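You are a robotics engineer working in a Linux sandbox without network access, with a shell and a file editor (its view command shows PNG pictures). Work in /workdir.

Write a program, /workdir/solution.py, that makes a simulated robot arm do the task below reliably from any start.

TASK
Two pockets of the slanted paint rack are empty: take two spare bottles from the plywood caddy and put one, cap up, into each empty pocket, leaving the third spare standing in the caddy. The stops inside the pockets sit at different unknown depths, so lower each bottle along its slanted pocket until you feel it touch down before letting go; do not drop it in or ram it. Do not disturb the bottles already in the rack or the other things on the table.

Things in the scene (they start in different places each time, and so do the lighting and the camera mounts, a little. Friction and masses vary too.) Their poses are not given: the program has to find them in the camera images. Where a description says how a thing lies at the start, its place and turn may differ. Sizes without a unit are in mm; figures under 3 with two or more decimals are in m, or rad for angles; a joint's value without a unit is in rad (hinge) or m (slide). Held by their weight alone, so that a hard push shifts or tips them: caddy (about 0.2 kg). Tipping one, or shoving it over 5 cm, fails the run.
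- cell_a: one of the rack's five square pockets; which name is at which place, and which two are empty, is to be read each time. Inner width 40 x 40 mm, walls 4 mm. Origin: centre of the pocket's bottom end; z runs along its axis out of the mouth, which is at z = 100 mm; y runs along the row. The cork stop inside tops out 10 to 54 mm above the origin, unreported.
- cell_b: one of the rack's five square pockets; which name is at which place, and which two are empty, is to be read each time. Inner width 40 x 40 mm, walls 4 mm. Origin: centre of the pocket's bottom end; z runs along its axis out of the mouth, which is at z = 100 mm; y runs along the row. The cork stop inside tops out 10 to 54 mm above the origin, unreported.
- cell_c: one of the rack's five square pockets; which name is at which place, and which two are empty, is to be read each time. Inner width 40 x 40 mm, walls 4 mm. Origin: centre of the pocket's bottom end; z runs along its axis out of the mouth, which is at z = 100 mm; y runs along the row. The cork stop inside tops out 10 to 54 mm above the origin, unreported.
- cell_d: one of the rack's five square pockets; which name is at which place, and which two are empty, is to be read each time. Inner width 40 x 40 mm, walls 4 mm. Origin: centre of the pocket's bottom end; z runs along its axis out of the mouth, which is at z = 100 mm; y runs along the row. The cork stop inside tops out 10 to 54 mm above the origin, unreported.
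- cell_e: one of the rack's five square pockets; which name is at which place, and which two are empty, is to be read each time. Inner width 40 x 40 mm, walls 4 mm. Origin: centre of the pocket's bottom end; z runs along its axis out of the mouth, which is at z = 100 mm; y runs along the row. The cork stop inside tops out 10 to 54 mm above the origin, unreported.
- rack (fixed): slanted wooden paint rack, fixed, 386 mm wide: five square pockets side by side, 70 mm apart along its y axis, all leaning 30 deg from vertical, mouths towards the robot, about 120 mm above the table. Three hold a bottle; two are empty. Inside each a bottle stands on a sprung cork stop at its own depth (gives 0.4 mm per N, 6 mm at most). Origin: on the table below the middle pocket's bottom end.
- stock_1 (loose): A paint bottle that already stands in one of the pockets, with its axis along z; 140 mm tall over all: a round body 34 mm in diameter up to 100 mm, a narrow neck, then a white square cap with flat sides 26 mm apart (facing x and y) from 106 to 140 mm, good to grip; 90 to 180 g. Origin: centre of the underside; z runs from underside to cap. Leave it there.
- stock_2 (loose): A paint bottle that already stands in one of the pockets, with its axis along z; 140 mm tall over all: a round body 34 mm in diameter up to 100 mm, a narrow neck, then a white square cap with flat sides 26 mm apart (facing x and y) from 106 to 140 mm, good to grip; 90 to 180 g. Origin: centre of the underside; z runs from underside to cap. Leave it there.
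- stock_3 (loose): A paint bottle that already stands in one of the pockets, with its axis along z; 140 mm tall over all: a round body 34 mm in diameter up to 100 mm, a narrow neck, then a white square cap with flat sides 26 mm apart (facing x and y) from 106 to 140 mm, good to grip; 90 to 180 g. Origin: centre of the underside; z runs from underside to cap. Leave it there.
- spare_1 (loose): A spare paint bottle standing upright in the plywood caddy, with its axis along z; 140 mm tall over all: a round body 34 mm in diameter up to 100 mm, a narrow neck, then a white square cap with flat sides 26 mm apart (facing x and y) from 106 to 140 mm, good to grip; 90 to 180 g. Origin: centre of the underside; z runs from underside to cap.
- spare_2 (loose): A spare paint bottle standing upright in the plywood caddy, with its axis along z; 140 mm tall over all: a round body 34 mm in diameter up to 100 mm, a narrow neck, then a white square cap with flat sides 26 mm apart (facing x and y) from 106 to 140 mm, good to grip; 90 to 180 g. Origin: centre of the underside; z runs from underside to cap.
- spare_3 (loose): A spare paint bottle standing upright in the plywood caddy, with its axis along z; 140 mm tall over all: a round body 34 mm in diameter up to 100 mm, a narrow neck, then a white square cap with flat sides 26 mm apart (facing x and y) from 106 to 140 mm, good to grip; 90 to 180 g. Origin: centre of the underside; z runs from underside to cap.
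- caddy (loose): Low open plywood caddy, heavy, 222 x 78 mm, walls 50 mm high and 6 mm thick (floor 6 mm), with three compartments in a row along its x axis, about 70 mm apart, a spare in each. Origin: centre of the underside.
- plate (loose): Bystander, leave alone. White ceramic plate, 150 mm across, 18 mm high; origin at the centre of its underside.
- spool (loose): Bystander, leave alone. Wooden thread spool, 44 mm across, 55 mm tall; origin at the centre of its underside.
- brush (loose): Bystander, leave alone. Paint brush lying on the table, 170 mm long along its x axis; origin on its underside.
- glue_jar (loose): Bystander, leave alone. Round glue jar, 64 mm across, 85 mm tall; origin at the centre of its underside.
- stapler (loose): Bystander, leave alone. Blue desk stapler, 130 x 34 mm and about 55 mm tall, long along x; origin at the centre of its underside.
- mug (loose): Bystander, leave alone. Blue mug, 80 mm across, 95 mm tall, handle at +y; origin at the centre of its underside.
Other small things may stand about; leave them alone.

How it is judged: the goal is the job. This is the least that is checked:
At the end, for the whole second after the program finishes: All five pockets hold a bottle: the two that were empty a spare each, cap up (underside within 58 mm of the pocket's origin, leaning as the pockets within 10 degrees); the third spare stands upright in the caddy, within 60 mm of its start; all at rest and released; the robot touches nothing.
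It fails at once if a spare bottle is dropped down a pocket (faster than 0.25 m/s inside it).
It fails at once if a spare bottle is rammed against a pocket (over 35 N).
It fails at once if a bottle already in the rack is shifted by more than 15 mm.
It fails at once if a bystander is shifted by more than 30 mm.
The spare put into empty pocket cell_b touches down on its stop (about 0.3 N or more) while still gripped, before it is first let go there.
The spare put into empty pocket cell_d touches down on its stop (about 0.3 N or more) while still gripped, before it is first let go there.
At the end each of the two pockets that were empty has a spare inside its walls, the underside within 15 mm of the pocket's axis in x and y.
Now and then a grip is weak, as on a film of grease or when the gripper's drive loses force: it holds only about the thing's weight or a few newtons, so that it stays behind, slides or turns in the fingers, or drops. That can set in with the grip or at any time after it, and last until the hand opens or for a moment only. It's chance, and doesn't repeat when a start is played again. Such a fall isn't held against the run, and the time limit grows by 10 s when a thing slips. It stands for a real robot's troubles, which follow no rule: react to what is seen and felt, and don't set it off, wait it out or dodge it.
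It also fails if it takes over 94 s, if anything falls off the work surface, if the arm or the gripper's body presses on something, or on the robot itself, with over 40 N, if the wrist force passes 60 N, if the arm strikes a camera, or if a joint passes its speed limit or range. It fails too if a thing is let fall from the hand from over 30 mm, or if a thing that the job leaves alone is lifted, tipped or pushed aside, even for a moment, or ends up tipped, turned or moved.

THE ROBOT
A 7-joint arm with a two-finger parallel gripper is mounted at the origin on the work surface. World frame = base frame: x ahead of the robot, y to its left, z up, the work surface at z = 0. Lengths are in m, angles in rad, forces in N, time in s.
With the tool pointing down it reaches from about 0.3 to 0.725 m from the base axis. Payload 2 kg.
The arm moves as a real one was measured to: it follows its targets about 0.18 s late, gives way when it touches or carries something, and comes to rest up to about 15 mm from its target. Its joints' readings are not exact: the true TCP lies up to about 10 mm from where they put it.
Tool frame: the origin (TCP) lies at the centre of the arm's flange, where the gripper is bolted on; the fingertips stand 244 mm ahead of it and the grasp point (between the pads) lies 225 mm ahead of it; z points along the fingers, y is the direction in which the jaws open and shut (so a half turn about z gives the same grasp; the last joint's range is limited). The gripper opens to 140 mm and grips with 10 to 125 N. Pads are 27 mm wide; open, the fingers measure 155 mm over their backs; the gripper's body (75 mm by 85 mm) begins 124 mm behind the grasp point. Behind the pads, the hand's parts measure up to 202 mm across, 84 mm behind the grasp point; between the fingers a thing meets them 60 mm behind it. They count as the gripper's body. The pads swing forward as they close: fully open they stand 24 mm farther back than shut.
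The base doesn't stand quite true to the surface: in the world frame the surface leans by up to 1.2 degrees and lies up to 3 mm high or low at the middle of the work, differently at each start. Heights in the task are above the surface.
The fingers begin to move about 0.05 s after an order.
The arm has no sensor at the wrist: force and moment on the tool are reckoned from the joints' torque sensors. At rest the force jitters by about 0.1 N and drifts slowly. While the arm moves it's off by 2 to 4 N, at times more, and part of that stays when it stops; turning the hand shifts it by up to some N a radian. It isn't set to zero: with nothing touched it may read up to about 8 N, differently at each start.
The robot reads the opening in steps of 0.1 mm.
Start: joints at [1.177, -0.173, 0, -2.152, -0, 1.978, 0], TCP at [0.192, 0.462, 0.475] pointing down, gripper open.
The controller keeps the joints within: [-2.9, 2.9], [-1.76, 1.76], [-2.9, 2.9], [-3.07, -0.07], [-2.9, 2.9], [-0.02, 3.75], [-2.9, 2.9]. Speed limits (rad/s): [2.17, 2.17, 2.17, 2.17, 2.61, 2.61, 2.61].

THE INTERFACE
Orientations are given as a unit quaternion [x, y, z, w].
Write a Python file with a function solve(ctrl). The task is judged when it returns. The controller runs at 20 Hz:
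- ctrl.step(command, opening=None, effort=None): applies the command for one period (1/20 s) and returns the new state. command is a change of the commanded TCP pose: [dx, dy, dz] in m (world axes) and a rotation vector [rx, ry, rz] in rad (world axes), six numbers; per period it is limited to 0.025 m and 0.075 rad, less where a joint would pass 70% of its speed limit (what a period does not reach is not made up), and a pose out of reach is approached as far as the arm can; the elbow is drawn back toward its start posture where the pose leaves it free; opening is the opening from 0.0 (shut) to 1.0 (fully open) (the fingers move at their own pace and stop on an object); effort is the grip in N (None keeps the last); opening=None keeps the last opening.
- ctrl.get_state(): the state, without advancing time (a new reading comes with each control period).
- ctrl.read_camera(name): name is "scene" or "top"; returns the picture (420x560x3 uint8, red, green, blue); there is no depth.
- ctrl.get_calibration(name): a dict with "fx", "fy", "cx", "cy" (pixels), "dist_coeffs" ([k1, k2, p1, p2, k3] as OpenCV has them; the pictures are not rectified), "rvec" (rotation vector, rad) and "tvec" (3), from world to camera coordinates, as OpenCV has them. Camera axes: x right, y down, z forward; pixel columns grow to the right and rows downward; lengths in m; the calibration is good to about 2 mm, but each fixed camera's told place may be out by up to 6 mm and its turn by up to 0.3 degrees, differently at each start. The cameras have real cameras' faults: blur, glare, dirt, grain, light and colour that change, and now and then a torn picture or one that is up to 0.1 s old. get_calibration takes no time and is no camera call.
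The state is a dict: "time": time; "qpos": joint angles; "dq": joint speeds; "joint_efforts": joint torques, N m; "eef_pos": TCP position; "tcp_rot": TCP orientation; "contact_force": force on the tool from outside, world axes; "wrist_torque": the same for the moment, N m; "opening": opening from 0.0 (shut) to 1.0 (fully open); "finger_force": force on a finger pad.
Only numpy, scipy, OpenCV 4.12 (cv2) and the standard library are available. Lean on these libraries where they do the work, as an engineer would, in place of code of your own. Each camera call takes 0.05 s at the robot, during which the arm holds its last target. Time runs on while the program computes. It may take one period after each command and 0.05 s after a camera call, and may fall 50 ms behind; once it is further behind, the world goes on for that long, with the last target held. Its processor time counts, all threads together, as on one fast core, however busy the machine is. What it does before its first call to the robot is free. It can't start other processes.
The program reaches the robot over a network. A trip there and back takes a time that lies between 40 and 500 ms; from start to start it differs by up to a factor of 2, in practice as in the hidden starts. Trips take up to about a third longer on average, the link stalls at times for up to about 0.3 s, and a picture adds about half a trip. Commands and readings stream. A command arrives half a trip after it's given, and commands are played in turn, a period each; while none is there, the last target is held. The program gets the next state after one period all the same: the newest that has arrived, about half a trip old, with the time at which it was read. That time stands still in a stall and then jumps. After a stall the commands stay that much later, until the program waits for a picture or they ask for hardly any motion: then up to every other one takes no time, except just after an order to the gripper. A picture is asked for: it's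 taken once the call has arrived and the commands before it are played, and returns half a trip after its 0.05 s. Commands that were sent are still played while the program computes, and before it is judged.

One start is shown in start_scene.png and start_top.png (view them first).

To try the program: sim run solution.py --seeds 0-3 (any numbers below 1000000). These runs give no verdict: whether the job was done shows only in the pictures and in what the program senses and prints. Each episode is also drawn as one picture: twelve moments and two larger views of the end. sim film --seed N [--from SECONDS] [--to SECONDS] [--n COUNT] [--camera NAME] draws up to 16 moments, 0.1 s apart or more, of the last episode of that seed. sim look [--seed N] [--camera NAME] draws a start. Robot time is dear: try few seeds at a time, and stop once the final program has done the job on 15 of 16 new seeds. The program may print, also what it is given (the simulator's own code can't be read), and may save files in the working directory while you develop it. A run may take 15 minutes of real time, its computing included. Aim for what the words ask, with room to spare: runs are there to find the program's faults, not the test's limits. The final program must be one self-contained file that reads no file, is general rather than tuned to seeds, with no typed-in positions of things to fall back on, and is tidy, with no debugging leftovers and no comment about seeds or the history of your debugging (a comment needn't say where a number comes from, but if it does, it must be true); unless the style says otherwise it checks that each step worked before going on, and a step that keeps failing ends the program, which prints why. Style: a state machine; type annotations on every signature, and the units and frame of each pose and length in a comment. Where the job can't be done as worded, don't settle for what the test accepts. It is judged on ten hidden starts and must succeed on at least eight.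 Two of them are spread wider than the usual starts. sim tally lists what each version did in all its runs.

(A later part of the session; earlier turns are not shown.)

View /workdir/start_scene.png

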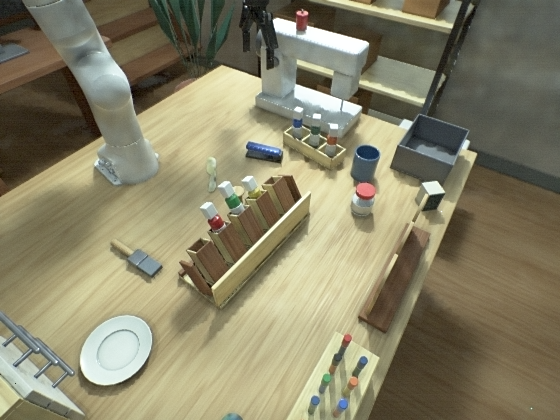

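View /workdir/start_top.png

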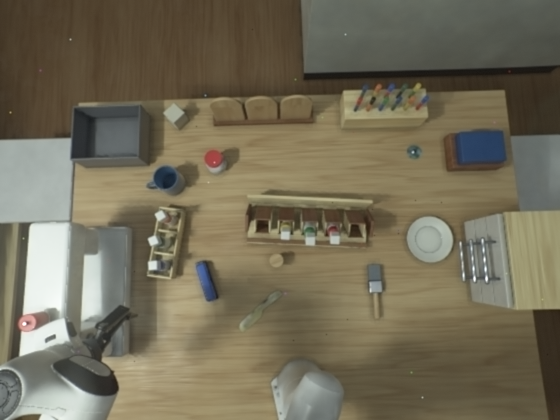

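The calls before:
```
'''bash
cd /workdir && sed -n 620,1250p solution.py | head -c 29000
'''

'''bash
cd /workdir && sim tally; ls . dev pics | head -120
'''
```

```text
    return best_of(found)


def find_on_table(views: Sequence[View], before: Sequence[View], height: float,
                  allowed: Callable[[Array], Array]) -> Sighting:
    """A bottle (world) that stands or lies on the table at z = height (m) and wasn't there before.

    A lying bottle's x axis points up.
    """
    lying = Pose(turn(-np.pi / 2 * EY), np.array([BODY_MIDDLE, 0.0, BODY_RADIUS]))  # about its middle
    sweeps = [  # bottle in a level frame, its wire from above, yaws, fitting steps, stripes' views
        (lying, place(lying, whole_wire(EX))[:, ::2], np.arange(0, 360, 6), [0.06, 0, 0], 2),
        (pose(), rectangle(CAP_HALF, CAP_HALF, CAP_SPAN[1], 0.005), np.arange(0, 90, 15), [0, 0, 0.1], 1)]
    found = []
    for bottle, wire, yaws, turns, count in sweeps:
        for spot in sweep_table(views[1], wire, np.radians(yaws), allowed)[:16]:
            guess = (spot.frame @ bottle).shifted(height * EZ)
            shifts = grid(*[around(0.009, 0.003)] * 3)
            guess = search(views, whole_wire, [guess], shifts, BODY_STRIPES)[0].frame
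            frame = refine(views, whole_wire, guess, [0.002] * 3 + turns, BODY_MIDDLE).frame
            now, then = (judge_bottle(v[:count], whole_wire, frame, BODY_STRIPES).score
                         for v in (views, before))
            found.append(Sighting(frame, now - max(then, 0.0)))
    return best_of(found)


# --------------------------------------------------------------------------- the arm
def wrist_span(tool: Pose) -> float:
    """About how far (m) the wrist is from the shoulder at a tool pose (world)."""
    along, outward = tool.rot[:, 2], unit(tool.pos * (1, 1, 0))
    wrist = tool.pos - 0.107 * along - 0.088 * unit(outward - (outward @ along) * along)
    return np.linalg.norm(wrist - SHOULDER_HEIGHT * EZ)


def twist(start: Pose, end: Pose) -> Array:
    """Shift (m) and turn (rad) from one pose to another, along the parent frame's axes."""
    return np.r_[end.pos - start.pos, turn_between(start.rot, end.rot)]


def displaced(start: Pose, change: Array) -> Pose:
    """A pose moved by a twist (m, rad, parent frame's axes)."""
    return Pose(turn(change[3:]) @ start.rot, start.pos + change[:3])


class Arm:
    """Moves the tool. Poses are in the world frame, as the arm's own readings have it.

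    Joint friction leaves the arm several mm short of its target. Where that matters, a PI
    loop on the readings, gentle enough for the link's delay, keeps one point on its path.
    """

    GAIN_P = np.repeat([0.35, 0.1], 3)
    GAIN_I = np.repeat([1.9, 1.2], 3)  # 1/s
    ERROR_LIMIT = np.repeat([0.012, 0.030], 3)  # m, rad
    TRIM_LIMIT = np.repeat([0.030, 0.070], 3)  # m, rad

    def __init__(self, ctrl: Any) -> None:
        self.ctrl = ctrl
        self.state = ctrl.get_state()
        self.goal = self.sent = self.tool  # where the tool should be; what the controller holds
        self.recent = deque([self.goal] * LAG_STEPS, LAG_STEPS)
        self.forces = deque([np.asarray(self.state["contact_force"])] * 8, 8)  # N, world
        self.trim = np.zeros(6)  # the integrator: m at the flange and rad, world axes
        self.order: dict[str, float] = {}  # for the gripper, to go with the next command
        self.stale = 0  # periods for which the link has brought nothing new

    @property
    def tool(self) -> Pose:
        return Pose(Rotation.from_quat(self.state["tcp_rot"]).as_matrix(),
                    np.asarray(self.state["eef_pos"]))

    @property
    def gap(self) -> float:
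        """The opening between the pads (m)."""
        return self.state["opening"] * FULL_OPENING

    def force(self, samples: int = 3) -> Array:
        """Mean of the latest force readings (N, world)."""
        return np.mean(list(self.forces)[-samples:], axis=0)

    def order_fingers(self, opening: float, effort: float) -> None:
        """Ask for an opening (m) and a grip (N)."""
        self.order = {"opening": opening / FULL_OPENING, "effort": effort}

    def send(self, target: Pose) -> None:
        """Command a tool pose for one period."""
        command = twist(self.sent, target)
        command /= max(1.0, np.linalg.norm(command[:3]) / 0.024, np.linalg.norm(command[3:]) / 0.07)
        self.sent = displaced(self.sent, command)
        before = self.state["time"]
        self.state, self.order = self.ctrl.step(command, **self.order), {}
        self.stale = self.stale + 1 if self.state["time"] == before else 0
        self.forces.append(np.asarray(self.state["contact_force"]))

    def step(self, goal: Pose, point: Array | None = None, keep: Array = np.eye(3)) -> None:
        """One period towards a goal, with feedback on a point (m, tool frame) if one is given.

        keep, a 3 x 3 matrix, picks the directions (world) in which the point's error counts.
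        """
        push = np.zeros(6)
        if point is None:
            self.trim *= 0.9
        else:
            due, tool = self.recent[0], self.tool
            error = np.r_[keep @ (due.apply(point) - tool.apply(point)), twist(tool, due)[3:]]
            error = np.clip(error, -self.ERROR_LIMIT, self.ERROR_LIMIT)
            push, drift = self.GAIN_P * error, self.GAIN_I * PERIOD * error
            for change in (push, drift):  # turn about the point, not about the flange
                change[:3] -= np.cross(change[3:], tool.rot @ point)
            self.trim = np.clip(self.trim + drift, -self.TRIM_LIMIT, self.TRIM_LIMIT)
        self.goal = goal
        self.recent.append(goal)
        self.send(displaced(goal, self.trim + push))
        if point is not None and self.stale >= 2:
            self.ride_out_stall()

    def ride_out_stall(self) -> None:
        """Stand still until the link is back and has worked off the commands that piled up."""
        waited = 0
        while self.stale and waited < 40:
            self.hold(PERIOD)
            waited += 1
        self.hold((waited + 3) * PERIOD)

    def hold(self, seconds: float) -> None:
        for _ in range(round(seconds / PERIOD)):
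            self.recent.append(self.goal)
            self.send(self.sent)

    def start_here(self) -> None:
        """Make the present pose the goal, without changing the command."""
        self.goal = self.tool
        self.recent.extend([self.goal] * LAG_STEPS)
        self.trim = twist(self.goal, self.sent)

    def path(self, stops: Sequence[Pose], speed: float, ease: float = 0.3) -> list[Pose]:
        """Tool poses, one per period, through the stops at a speed (m/s), eased over a time (s)."""
        keys = [p @ GRASP for p in (self.goal, *stops)]
        quats = Rotation.from_matrix([p.rot for p in keys]).as_quat()
        quats[1:] *= np.cumprod(np.where((quats[1:] * quats[:-1]).sum(1) < 0, -1, 1))[:, None]
        values = np.c_[[p.pos for p in keys], quats]
        legs = np.array([twist(start, end) for start, end in zip(keys, keys[1:])])
        seconds = np.maximum(np.linalg.norm(legs[:, :3], axis=1) / speed,
                             np.linalg.norm(legs[:, 3:], axis=1) / TURN_SPEED)
        times = np.r_[0.0, np.cumsum(seconds + 1e-6)]
        width = 2 * round(ease / PERIOD / 4) + 1
        clock = np.arange(1 - width, times[-1] / PERIOD + width + 1) * PERIOD
        samples = np.array([np.interp(clock, times, column) for column in values.T]).T
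        for _ in range(2):
            samples = uniform_filter1d(samples, width, axis=0, mode="nearest")
        rots = Rotation.from_quat(samples[1:, 3:]).as_matrix()
        return [Pose(rot, pos) @ GRASP.inverse() for rot, pos in zip(rots, samples[1:, :3])]

    def travel(self, stops: Sequence[Pose], speed: float = 0.30, ease: float = 0.7,
               halt: Callable[[], bool] = lambda: False) -> bool:
        """Move through tool poses without feedback; False if halt cut it short."""
        for goal in self.path(stops, speed, ease):
            self.step(goal)
            if halt():
                return False
        return True

    def steer(self, waypoints: Sequence[Pose], point: Array, along: Array,
              halt: Callable[[], bool] = lambda: False, gain: float = 1.0) -> bool:
        """Follow tool poses with feedback across a direction (world); False if halted."""
        keep = gain * (np.eye(3) - np.outer(along, along))
        for waypoint in waypoints:
            self.step(waypoint, point, keep)
            if halt():
                return False
        return True

    def settle(self, point: Array, tolerance: float, seconds: float) -> float:
        """Keep up the feedback until a point (m, tool) is at its goal; the miss that's left (m)."""
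        misses = deque([np.inf] * 3, 3)
        for _ in range(round(seconds / PERIOD)):
            self.step(self.goal, point)
            misses.append(np.linalg.norm(self.goal.apply(point) - self.tool.apply(point)))
            if max(misses) < tolerance:
                break
        return misses[-1]

    def move_fingers(self, opening: float, speed: float, effort: float = GRIP_FORCE) -> None:
        """Take the opening to a value (m) at a speed (m/s) while the arm stands still."""
        count = max(1, round(abs(opening - self.gap) / speed / PERIOD))
        for value in np.linspace(self.gap, opening, count + 1)[1:]:
            self.order_fingers(value, effort)
            self.hold(PERIOD)

    def close_fingers(self, width: float) -> None:
        """Close gently on a thing of a width (m), and wait until the fingers have stopped."""
        self.move_fingers(width, 0.08)
        self.order_fingers(0.0, GRIP_FORCE)
        gaps = deque([np.inf] * 4, 4)
        for _ in range(30):
            self.hold(PERIOD)
            if not self.stale:
                gaps.append(self.gap)
            if np.ptp(gaps) < 0.0003 and (self.state["finger_force"] > 1.0 or self.gap < width):
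                break


# --------------------------------------------------------------------------- the job
class State(Enum):
    SURVEY = auto()
    CHOOSE = auto()
    REACH = auto()
    GRIP = auto()
    TURN_ROUND = auto()
    LIFT = auto()
    CARRY = auto()
    AIM = auto()
    LOWER = auto()
    BACK_OUT = auto()
    RELEASE = auto()
    REVIEW = auto()
    DONE = auto()


def grip_pose(pitch: float) -> Pose:
    """The tool in the bottle frame, pitched (rad) from end on towards the bottle's x."""
    return Pose(FLIP @ turn(-pitch * EY), GRIP_HEIGHT * EZ) @ GRASP.inverse()


def raised(tool: Pose) -> Pose:
    """A tool pose (world) raised, if need be, to clear everything that stands on the table."""
    return tool.shifted(max(0.0, CLEAR_HEIGHT - tool.apply(GRASP.pos)[2]) * EZ)


def way_between(start: Pose, end: Pose) -> list[Pose]:
    """Stops (tool poses, world) that take the empty hand clear of things to an end pose."""
    stops = [raised(start), raised(end), end]
    headings = [np.arctan2(p.rot[1, 0], p.rot[0, 0]) for p in (start, end)]
    if abs(headings[1] - headings[0]) > 2.6:  # turn the way that the last joint can go
        halfway = (stops[0].apply(GRASP.pos) + stops[1].apply(GRASP.pos)) / 2
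        stops.insert(1, Pose(turn(np.mean(headings) * EZ) @ FLIP, halfway) @ GRASP.inverse())
    return stops


def swung(bottle: Pose, angle: float) -> Pose:
    """A lying bottle's pose (world) after a turn (rad) about the vertical through its middle."""
    return nudge(bottle, np.zeros(3), angle * EX, BODY_MIDDLE)


def facing(bottle: Pose, direction: Array) -> Pose:
    """A bottle's pose (world), in quarter turns about its axis, with x nearest a direction."""
    return max((bottle @ pose(yaw=k * np.pi / 2) for k in range(4)), key=lambda p: p.rot[:, 0] @ direction)


class Job:
    """The state machine: each state's method does one step, checks it and names the next."""

    MOST_VISITS = {State.AIM: 16, State.LOWER: 12, State.BACK_OUT: 10}  # any other state: 6
    RIM_RETRIES = 0.001 * np.array(  # m of aim, along and across the scene camera's line of sight
        [(0, 0), (0, 0), (4.5, 0), (-4.5, 0), (0, 3), (0, -3), (9, 0), (-9, 0)])

    def __init__(self, ctrl: Any) -> None:
        self.ctrl = ctrl
        self.arm = Arm(ctrl)
        self.cameras = [Camera(name, ctrl.get_calibration(name)) for name in ("scene", "top")]
        self.home = self.arm.tool  # world; here the arm hides nothing from the cameras
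        self.first_views: list[View] = []
        self.rack = self.caddy = pose()  # world
        self.to_fill: list[int] = []  # indices into POCKETS: those that were empty at the start
        self.empty: list[int] = []  # those of them that still are, in the order of filling
        self.spares: list[Pose] = []  # world: those not yet touched, nearest first
        self.offset = np.zeros(3)  # m, world: a place as the cameras see it, less the arm's reading
        # The bottle that is being worked on:
        self.bottle = pose()  # world, where it is taken from
        self.pitch = 0.0  # rad between the fingers and its axis
        self.wanted = pose()  # the tool that grips it, in the world as the cameras see it
        self.held = pose()  # tool frame, such that the arm's reading puts it where it is seen
        self.purpose = State.LIFT  # what follows the grip
        self.swing = 0.0  # rad about the world's z, if it is to be turned round on the table
        self.rim_touches = 0
        self.rest = np.zeros(3)  # N, world: the force reading with nothing touched

    def run(self) -> None:
        state, visits = State.SURVEY, dict.fromkeys(State, 0)
        while state is not State.DONE:
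            visits[state] += 1
            if visits[state] > self.MOST_VISITS.get(state, 6):
                raise StepFailed(f"{state.name} keeps failing")
            state = getattr(self, state.name.lower())()

    # ---- helpers
    def say(self, message: str) -> None:
        print(f"{self.ctrl.get_state()['time']:5.1f} s  {message}")

    def look(self, cameras: int = 2) -> list[View]:
        """Views from the scene camera and the top one; a median hides grain and torn pictures."""
        shots = [[self.ctrl.read_camera(c.name) for _ in range(3)] for c in self.cameras[:cameras]]
        self.arm.state = self.ctrl.get_state()
        return [View(c, np.sort(s, axis=0)[1]) for c, s in zip(self.cameras, shots)]

    @property
    def pocket(self) -> Pose:
        """The pocket being filled (world)."""
        return self.rack @ POCKETS[self.empty[0]]

    def dropped(self) -> bool:
        return self.arm.gap < CAP_HALF

    def grip_is_weak(self) -> bool:
        return self.arm.state["finger_force"] < 0.4 * GRIP_FORCE

    def pressure(self, samples: int = 2) -> float:
        """How hard the bottle is pushed back along the pocket (N)."""
        return (self.arm.force(samples) - self.rest) @ self.pocket.rot[:, 2]

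    def underside(self, tool: Pose) -> Array:
        """Where the held bottle's underside is (m, pocket frame) at a tool pose (world)."""
        return self.pocket.inverse().apply(tool.apply(self.held.pos))

    def expect_held(self, tool: Pose) -> None:
        """Take the bottle to sit in the hand as it was gripped, at a tool pose (world)."""
        self.held = tool.inverse() @ (tool @ grip_pose(self.pitch).inverse()).shifted(self.offset)

    def in_line(self, height: float, aside: Sequence[float] = (0.0, 0.0)) -> Pose:
        """Tool pose (world) that has the bottle's underside at a height and aside (m, pocket frame).

        The hand stays clear of the neighbours: end on, its jaws stand across the row; pitched,
        it leans out of the row.
        """
        yaws = [0.0] if self.pitch else [np.pi / 2, -np.pi / 2]
        options = [self.pocket @ pose(*aside, height, yaw) @ self.held.inverse() for yaw in yaws]
        return min(options, key=lambda p: np.linalg.norm(turn_between(self.arm.goal.rot, p.rot)))

    def plan(self, bottle: Pose, pitch: float, purpose: State = State.LIFT) -> None:
        """Make a bottle (world) the next to be gripped by its cap, with a pitch (rad)."""
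        self.bottle, self.pitch, self.purpose, self.rim_touches = bottle, pitch, purpose, 0
        self.wanted = bottle @ grip_pose(pitch)

    def plan_standing(self, bottle: Pose) -> None:
        """Grip a bottle (world) end on, unless its pocket is too near for the wrist that way."""
        end_on = [self.pocket @ pose(z=z) @ grip_pose(0.0) for z in np.linspace(0.0, 0.16, 5)]
        cramped = min(wrist_span(tool) for tool in end_on) < LEAST_SPAN
        self.plan(facing(bottle, self.caddy.rot[:, 0]), np.radians(20.0) if cramped else 0.0)

    def pitch_for(self, bottle: Pose) -> float | None:
        """The least pitch (rad) at which the cap of a lying bottle (world) can be gripped, if any."""
        heading = np.arctan2(-bottle.rot[1, 2], -bottle.rot[0, 2])  # rad, of the tool's x
        if max(abs(heading), abs(heading - np.arctan2(bottle.pos[1], bottle.pos[0]))) > 2.5:
            return None  # too near the last joint's limit
        for pitch in np.radians([45.0, 60.0]):
            tool = bottle @ grip_pose(pitch)
            hand = tool.apply(np.outer(np.linspace(0.0, GRASP_POINT, 7), EZ))
            blocked = (over_rack(self.rack, hand, 0.06) & (hand[:, 2] < 0.25)
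                       | over_caddy(self.caddy, hand, 0.04) & (hand[:, 2] < 0.18))
            if wrist_span(tool) > LEAST_SPAN + 0.02 and not blocked.any():
                return pitch
        return None

    def plan_lying(self, bottle: Pose) -> None:
        """Grip a lying bottle (world) by its cap; if that faces the wrong way, turn it round first."""
        pitch = self.pitch_for(bottle)
        if pitch is not None:
            self.plan(bottle.shifted(0.011 * EZ), pitch)  # the fingertips stay off the table
            return
        options = []
        for swing in np.radians(around(135, 15)):
            turned = swung(bottle, swing)
            spots = turned.apply(grid([-BODY_RADIUS], around(0.02, 0.01), np.arange(0.0, 0.16, 0.01)))
            blocked = over_rack(self.rack, spots, 0.01) | over_caddy(self.caddy, spots, 0.01)
            if self.pitch_for(turned) is not None and not blocked.any():
                options.append((self.first_views[1].clutter(spots) + 0.02 * abs(swing), swing))
        if not options:
            raise StepFailed("the fallen bottle lies where the hand cannot get at it")
        self.bottle, self.purpose, self.swing = bottle, State.TURN_ROUND, min(options)[1]
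        along = swung(bottle, self.swing / 2).rot[:, 2]
        sense = np.sign(along @ bottle.pos)  # so that the last joint stays in mid range
        axes = np.c_[sense * bottle.rot[:, 2], np.cross(-EZ, sense * bottle.rot[:, 2]), -EZ]
        self.wanted = Pose(axes, bottle.apply(BODY_MIDDLE * EZ) + 0.009 * EZ) @ GRASP.inverse()

    def find_stray(self, views: Sequence[View]) -> Sighting:
        """The spare (world) that is neither in a pocket nor known to stand in the caddy."""
        taken = [self.caddy.inverse().apply(spare.pos)[0] for spare in self.spares]
        free = [x for x in COMPARTMENTS if all(abs(x - other) > 0.035 for other in taken)]
        standing = best_of(find_spare(views, self.caddy, x) for x in free)
        if standing.score > 1.5 * SPARE_SEEN:
            return standing

        def open_table(points: Array) -> Array:
            return (in_reach(points, 0.72) & (points[..., 0] > 0.1)
                    & ~over_rack(self.rack, points, 0.02) & ~over_caddy(self.caddy, points, 0.015))

        height = (self.rack.pos[2] + self.caddy.pos[2]) / 2
        return best_of([standing, find_on_table(views, self.first_views, height, open_table),
                        *(find_leaning(views, self.caddy, x) for x in free)])

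    # ---- states
    def survey(self) -> State:
        """Find the rack with its empty pockets, and the caddy with its spares."""
        views = self.first_views = self.look()
        rack = find_rack(views)
        caddy = find_caddy(views, rack.frame)
        self.rack, self.caddy = rack.frame, caddy.frame
        caps = np.array([find_in_pocket(views, self.rack @ pocket).score for pocket in POCKETS])
        spares = [find_spare(views, self.caddy, x) for x in COMPARTMENTS]
        self.say(f"rack at {self.rack.pos.round(3)} m (score {rack.score:.2f}, caps {caps.round(2)}), "
                 f"caddy at {self.caddy.pos.round(3)} m (score {caddy.score:.2f}, "
                 f"spares {np.round([spare.score for spare in spares], 2)})")
        order = np.argsort(caps)
        seen = [spare.frame for spare in spares if spare.score > SPARE_SEEN]
        if min(rack.score, caddy.score) < SEEN or caps[order[2]] - caps[order[1]] < 0.04 or len(seen) < 2:
            return State.SURVEY
        self.to_fill = sorted(order[:2])
        self.empty = list(self.to_fill)
        self.spares = sorted(seen, key=lambda spare: np.linalg.norm(spare.pos))
        self.spares += [spare.frame for spare in spares if spare.score <= SPARE_SEEN]
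        # The spares' seen height is off mostly by the cameras' error: the table is near z = 0.
        self.offset = 0.6 * (np.mean([spare.pos[2] for spare in seen]) - CADDY_WALL) * EZ
        return State.CHOOSE

    def choose(self) -> State:
        """Take on the nearest spare."""
        self.plan_standing(self.spares.pop(0))
        return State.REACH

    def reach(self) -> State:
        """Bring the open fingers in front of the cap and see where they really are."""
        arm = self.arm
        above = self.wanted.shifted(-self.offset) @ pose(z=-0.060)
        arm.order_fingers(PICK_OPENING, GRIP_FORCE)
        arm.travel(way_between(arm.goal, above), 0.35)
        if arm.settle(GRASP.pos, 0.004, 0.6) > 0.020 and arm.settle(GRASP.pos, 0.004, 1.5) > 0.020:
            raise StepFailed("the bottle is out of the arm's reach")
        arm.hold(0.15)
        view = self.look(cameras=1)[0]
        fingers = find_fingers(view, arm.tool, arm.gap, self.offset)
        if fingers.score > FINGERS_SEEN:
            self.offset = fingers.frame.pos - arm.tool.pos
        self.say(f"the arm's reading is {(1000 * self.offset).round(1)} mm off (score {fingers.score:.2f})")
        return State.GRIP

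    def grip(self) -> State:
        """Move the fingers in around the cap and close on it."""
        arm, grasp = self.arm, self.wanted.shifted(-self.offset)
        along = grasp.rot[:, 2]
        arm.start_here()
        rest = arm.force(8)
        way = arm.path([grasp @ pose(z=-0.045), grasp], 0.05)
        if not arm.steer(way, GRASP.pos, along, lambda: (rest - arm.force()) @ along > 8.0):
            short = twist(arm.tool, grasp)[:3] @ along
            self.say(f"the fingers met something {1000 * short:.0f} mm early")
            grasp = grasp @ pose(z=-short - (0.006 if short < 0.012 else 0.040))
            arm.steer(arm.path([grasp], 0.05), GRASP.pos, along)
            if short >= 0.012:
                return State.REVIEW
        arm.settle(GRASP.pos, 0.002, 1.0)
        width = 2 * (BODY_RADIUS if self.purpose is State.TURN_ROUND else CAP_HALF)
        for _ in range(3):
            arm.close_fingers(width)
            self.say(f"gripped {1000 * arm.gap:.1f} mm with {arm.state['finger_force']:.0f} N")
            if self.dropped() or not self.grip_is_weak():
                break
            arm.move_fingers(width + 0.018, 0.10)
            arm.hold(0.3)
        if self.grip_is_weak() or not -0.005 < arm.gap - width < 0.004:
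            self.let_stand()
            return State.REVIEW
        self.expect_held(grasp)
        self.rest = rest
        return self.purpose

    def put_down(self, tool: Pose) -> None:
        """Lower the held bottle to a tool pose (world), or until it is borne, and let it stand."""
        arm, rest = self.arm, self.arm.force(5)

        def borne() -> bool:
            return self.dropped() or (arm.force() - rest)[2] > TOUCH_FORCE + 1.0

        for height, speed in ((min(0.012, arm.goal.pos[2] - tool.pos[2]), 0.10), (-0.003, 0.025)):
            if not arm.steer(arm.path([tool.shifted(height * EZ)], speed), GRASP.pos, EZ, borne):
                break
        arm.hold(0.3)
        if not self.dropped():
            self.let_stand()

    def let_stand(self) -> None:
        """Open the fingers and draw them back from a bottle that is borne where it is."""
        arm = self.arm
        arm.move_fingers(PICK_OPENING, 0.08)
        arm.steer(arm.path([arm.goal @ pose(z=-0.050)], 0.10), GRASP.pos, arm.goal.rot[:, 2])

    def turn_round(self) -> State:
        """Turn a lying bottle, held by its body, so that its cap can be gripped."""
        arm, start = self.arm, self.arm.goal
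        end = Pose(turn(self.swing * EZ) @ start.rot, start.pos)
        if not arm.travel([start.shifted(0.070 * EZ), end.shifted(0.070 * EZ)], 0.15, 0.4, self.dropped):
            self.say("the bottle slid out of the fingers as it was turned")
            return State.REVIEW
        self.put_down(end)
        if self.dropped():
            return State.REVIEW
        self.plan_lying(swung(self.bottle, self.swing))
        return State.REACH

    def lift(self) -> State:
        """Draw the bottle out of the caddy, or up from the table."""
        arm, start = self.arm, self.arm.goal
        axis = self.bottle.rot[:, 2]
        out = start.shifted(0.050 * (axis if axis[2] > 0.5 else EZ))
        up = out.shifted((CARRY_HEIGHT + GRIP_HEIGHT - out.apply(GRASP.pos)[2]) * EZ)
        if arm.travel([out, up], 0.20, halt=self.grip_is_weak):
            return State.CARRY
        arm.hold(0.3)
        if self.dropped():
            self.say("the bottle slid out of the fingers as it was lifted")
            return State.REVIEW
        if not self.grip_is_weak():
            arm.travel([up], 0.15)
            return State.CARRY
        self.say("the grip has gone weak: putting the bottle back")
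        self.put_down(start)
        return State.REVIEW

    def carry(self) -> State:
        """Take the bottle upright along the front of the rack, then line it up with the pocket."""
        arm = self.arm
        self.expect_held(self.in_line(MOUTH))
        hover = self.in_line(MOUTH + 0.040)
        start = self.rack.inverse().apply(arm.goal.apply(GRASP.pos))  # m, rack frame, like the corners
        corners = [np.array([LANE, POCKETS[self.empty[0]].pos[1], start[2]])]
        if start[0] > LANE:
            corners.insert(0, np.array([LANE, start[1] - np.sign(start[1]) * 0.02, start[2]]))
        shares = np.cumsum(np.linalg.norm(np.diff([start, *corners], axis=0), axis=1))
        swing = turn_between(arm.goal.rot, turn(LEAN * self.rack.rot[:, 1]) @ hover.rot)
        stops = [Pose(turn(swing * share / shares[-1]) @ arm.goal.rot, self.rack.apply(corner))
                 @ GRASP.inverse() for share, corner in zip(shares, corners)]
        if not arm.travel(stops + [hover], 0.25, halt=self.dropped):
            self.say("the bottle slid out of the fingers on the way")
            return State.REVIEW
        arm.settle(self.held.pos, 0.004, 0.7)
        return State.AIM

    def locate_held(self) -> Sighting:
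        """See the held bottle (world).

        Where the top camera's view is blocked or has misled, the scene camera's line of sight
        to the bottle is cut at the expected place, or at the height felt on the rim.
        """
        views = self.look(cameras=1 if self.rim_touches else 2)
        tool = self.arm.tool
        expected, likely = tool @ self.held, tool.rot @ grip_pose(self.pitch).rot.T
        jaw_play = 0.10 if self.pitch else 0.03  # rad; pitched, the bottle's weight turns it
        found = find_held(views, expected, likely, jaw_play)
        if len(views) == 2:
            if judge_bottle(views[1:], held_wire, found.frame, BODY_STRIPES[:2]).score > 1.5 * SEEN:
                return found
            found = find_held(views[:1], expected, likely, jaw_play)
        ray = unit(found.frame.pos - views[0].camera.centre)
        normal = self.pocket.rot[:, 2] if self.rim_touches else ray
        slide = (expected.pos - found.frame.pos) @ normal / (ray @ normal)
        return Sighting(found.frame.shifted(np.clip(slide, -0.05, 0.05) * ray), found.score)

    def aim(self) -> State:
        """See how the bottle sits in the hand; after a large correction, look again."""
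        arm = self.arm
        arm.hold(0.25)
        bottle = self.locate_held()
        if self.dropped():
            self.say("the bottle slid out of the fingers above the pocket")
            return State.REVIEW
        if bottle.score < HELD_SEEN:
            self.say(f"the held bottle is not made out (score {bottle.score:.2f})")
            arm.steer(arm.path([arm.goal.shifted(0.012 * EZ)], 0.05), self.held.pos, EZ)
            return State.AIM
        self.held = arm.tool.inverse() @ bottle.frame
        seen = self.underside(arm.tool)
        askew = np.linalg.norm(np.cross(bottle.frame.rot[:, 2], self.pocket.rot[:, 2]))  # rad
        self.say(f"underside at {(1000 * seen).round(1)} mm in the pocket's frame, "
                 f"{np
```

```text
version 1, dev/grab.py: 2 runs, on seeds 0-1; peak wrist force 0 N, highest fall 0 mm, largest shift of a thing to be left alone 0 mm
version 2, dev/grab.py: 14 runs, on seeds 2-15; peak wrist force 0 N, highest fall 0 mm, largest shift of a thing to be left alone 0 mm
version 3, dev/recorded.py: 2 runs, on seeds 2-3; peak wrist force 3 N, highest fall 0 mm, largest shift of a thing to be left alone 0 mm
version 4, dev/recorded.py: 4 runs, on seeds 0-3; peak wrist force 21 N, highest fall 0 mm, largest shift of a thing to be left alone 0 mm
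version 5, dev/recorded.py: 4 runs, on seeds 0-3; peak wrist force 30 N, highest fall 0 mm, largest shift of a thing to be left alone 0 mm
version 6, dev/recorded.py: 4 runs, on seeds 0-3; peak wrist force 15 N, highest fall 0 mm, largest shift of a thing to be left alone 0 mm
version 7, dev/recorded.py: 8 runs, on seeds 4-11; peak wrist force 14 N, highest fall 0 mm, largest shift of a thing to be left alone 0 mm
version 8, dev/recorded.py: 2 runs, on seeds 12-13; peak wrist force 12 N, highest fall 0 mm, largest shift of a thing to be left alone 0 mm
version 9, dev/recorded.py: 2 runs, on seeds 2,14; peak wrist force 11 N, highest fall 0 mm, largest shift of a thing to be left alone 0 mm
version 10, dev/recorded.py: 4 runs, on seeds 15-18; peak wrist force 11 N, highest fall 144 mm, largest shift of a thing to be left alone 8 mm
version 11, dev/recorded.py: 4 runs, on seeds 15,17-19; peak wrist force 23 N, highest fall 146 mm, largest shift of a thing to be left alone 25 mm
The program as it stands hasn't run.
.:
data
dev
looks
pics
solution.py
start_scene.png
start_top.png

dev:
armsim.py
as2.py
depth.py
ed.py
grab.py
h_drop.py
h_pitch.py
h_rim.py
heldview.py
id2.py
id3.py
id4.py
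id5.py
id6.py
ident.py
off.py
off2.py
off3.py
perc.py
plot.py
prior.py
probe.py
probe_body.py
rec.py
recorded.py
run.sh
show.py
t1.py
t2.py
t3.py
t4.py
t5.py
t6.py
touch.py
tri.py
tune.py
tune2.py
v1.py
vis.py
vp.py
x.py

pics:
film_18_2.png
film_18_3.png
film_22_0.png
film_22_1.png
film_22_2.png
film_22_3.png
film_26_0.png
film_26_1.png
film_26_2.png
film_26_3.png
film_30_0.png
film_30_1.png
film_30_2.png
film_30_3.png
film_38_10.png
film_38_11.png
film_38_4.png
film_38_5.png
film_38_6.png
film_38_7.png
film_38_8.png
film_38_9.png
film_40_12.png
film_40_13.png
film_42_14.png
film_42_2.png
film_46_15.png
film_46_16.png
film_46_17.png
film_46_18.png
film_50_15.png
film_50_17.png
film_50_18.png
film_50_19.png
look_1.png
look_2.png
part_0_1.png
part_1_0.png
part_2_1.png
part_3_16.png
part_4_16.png
part_5_14.png
```

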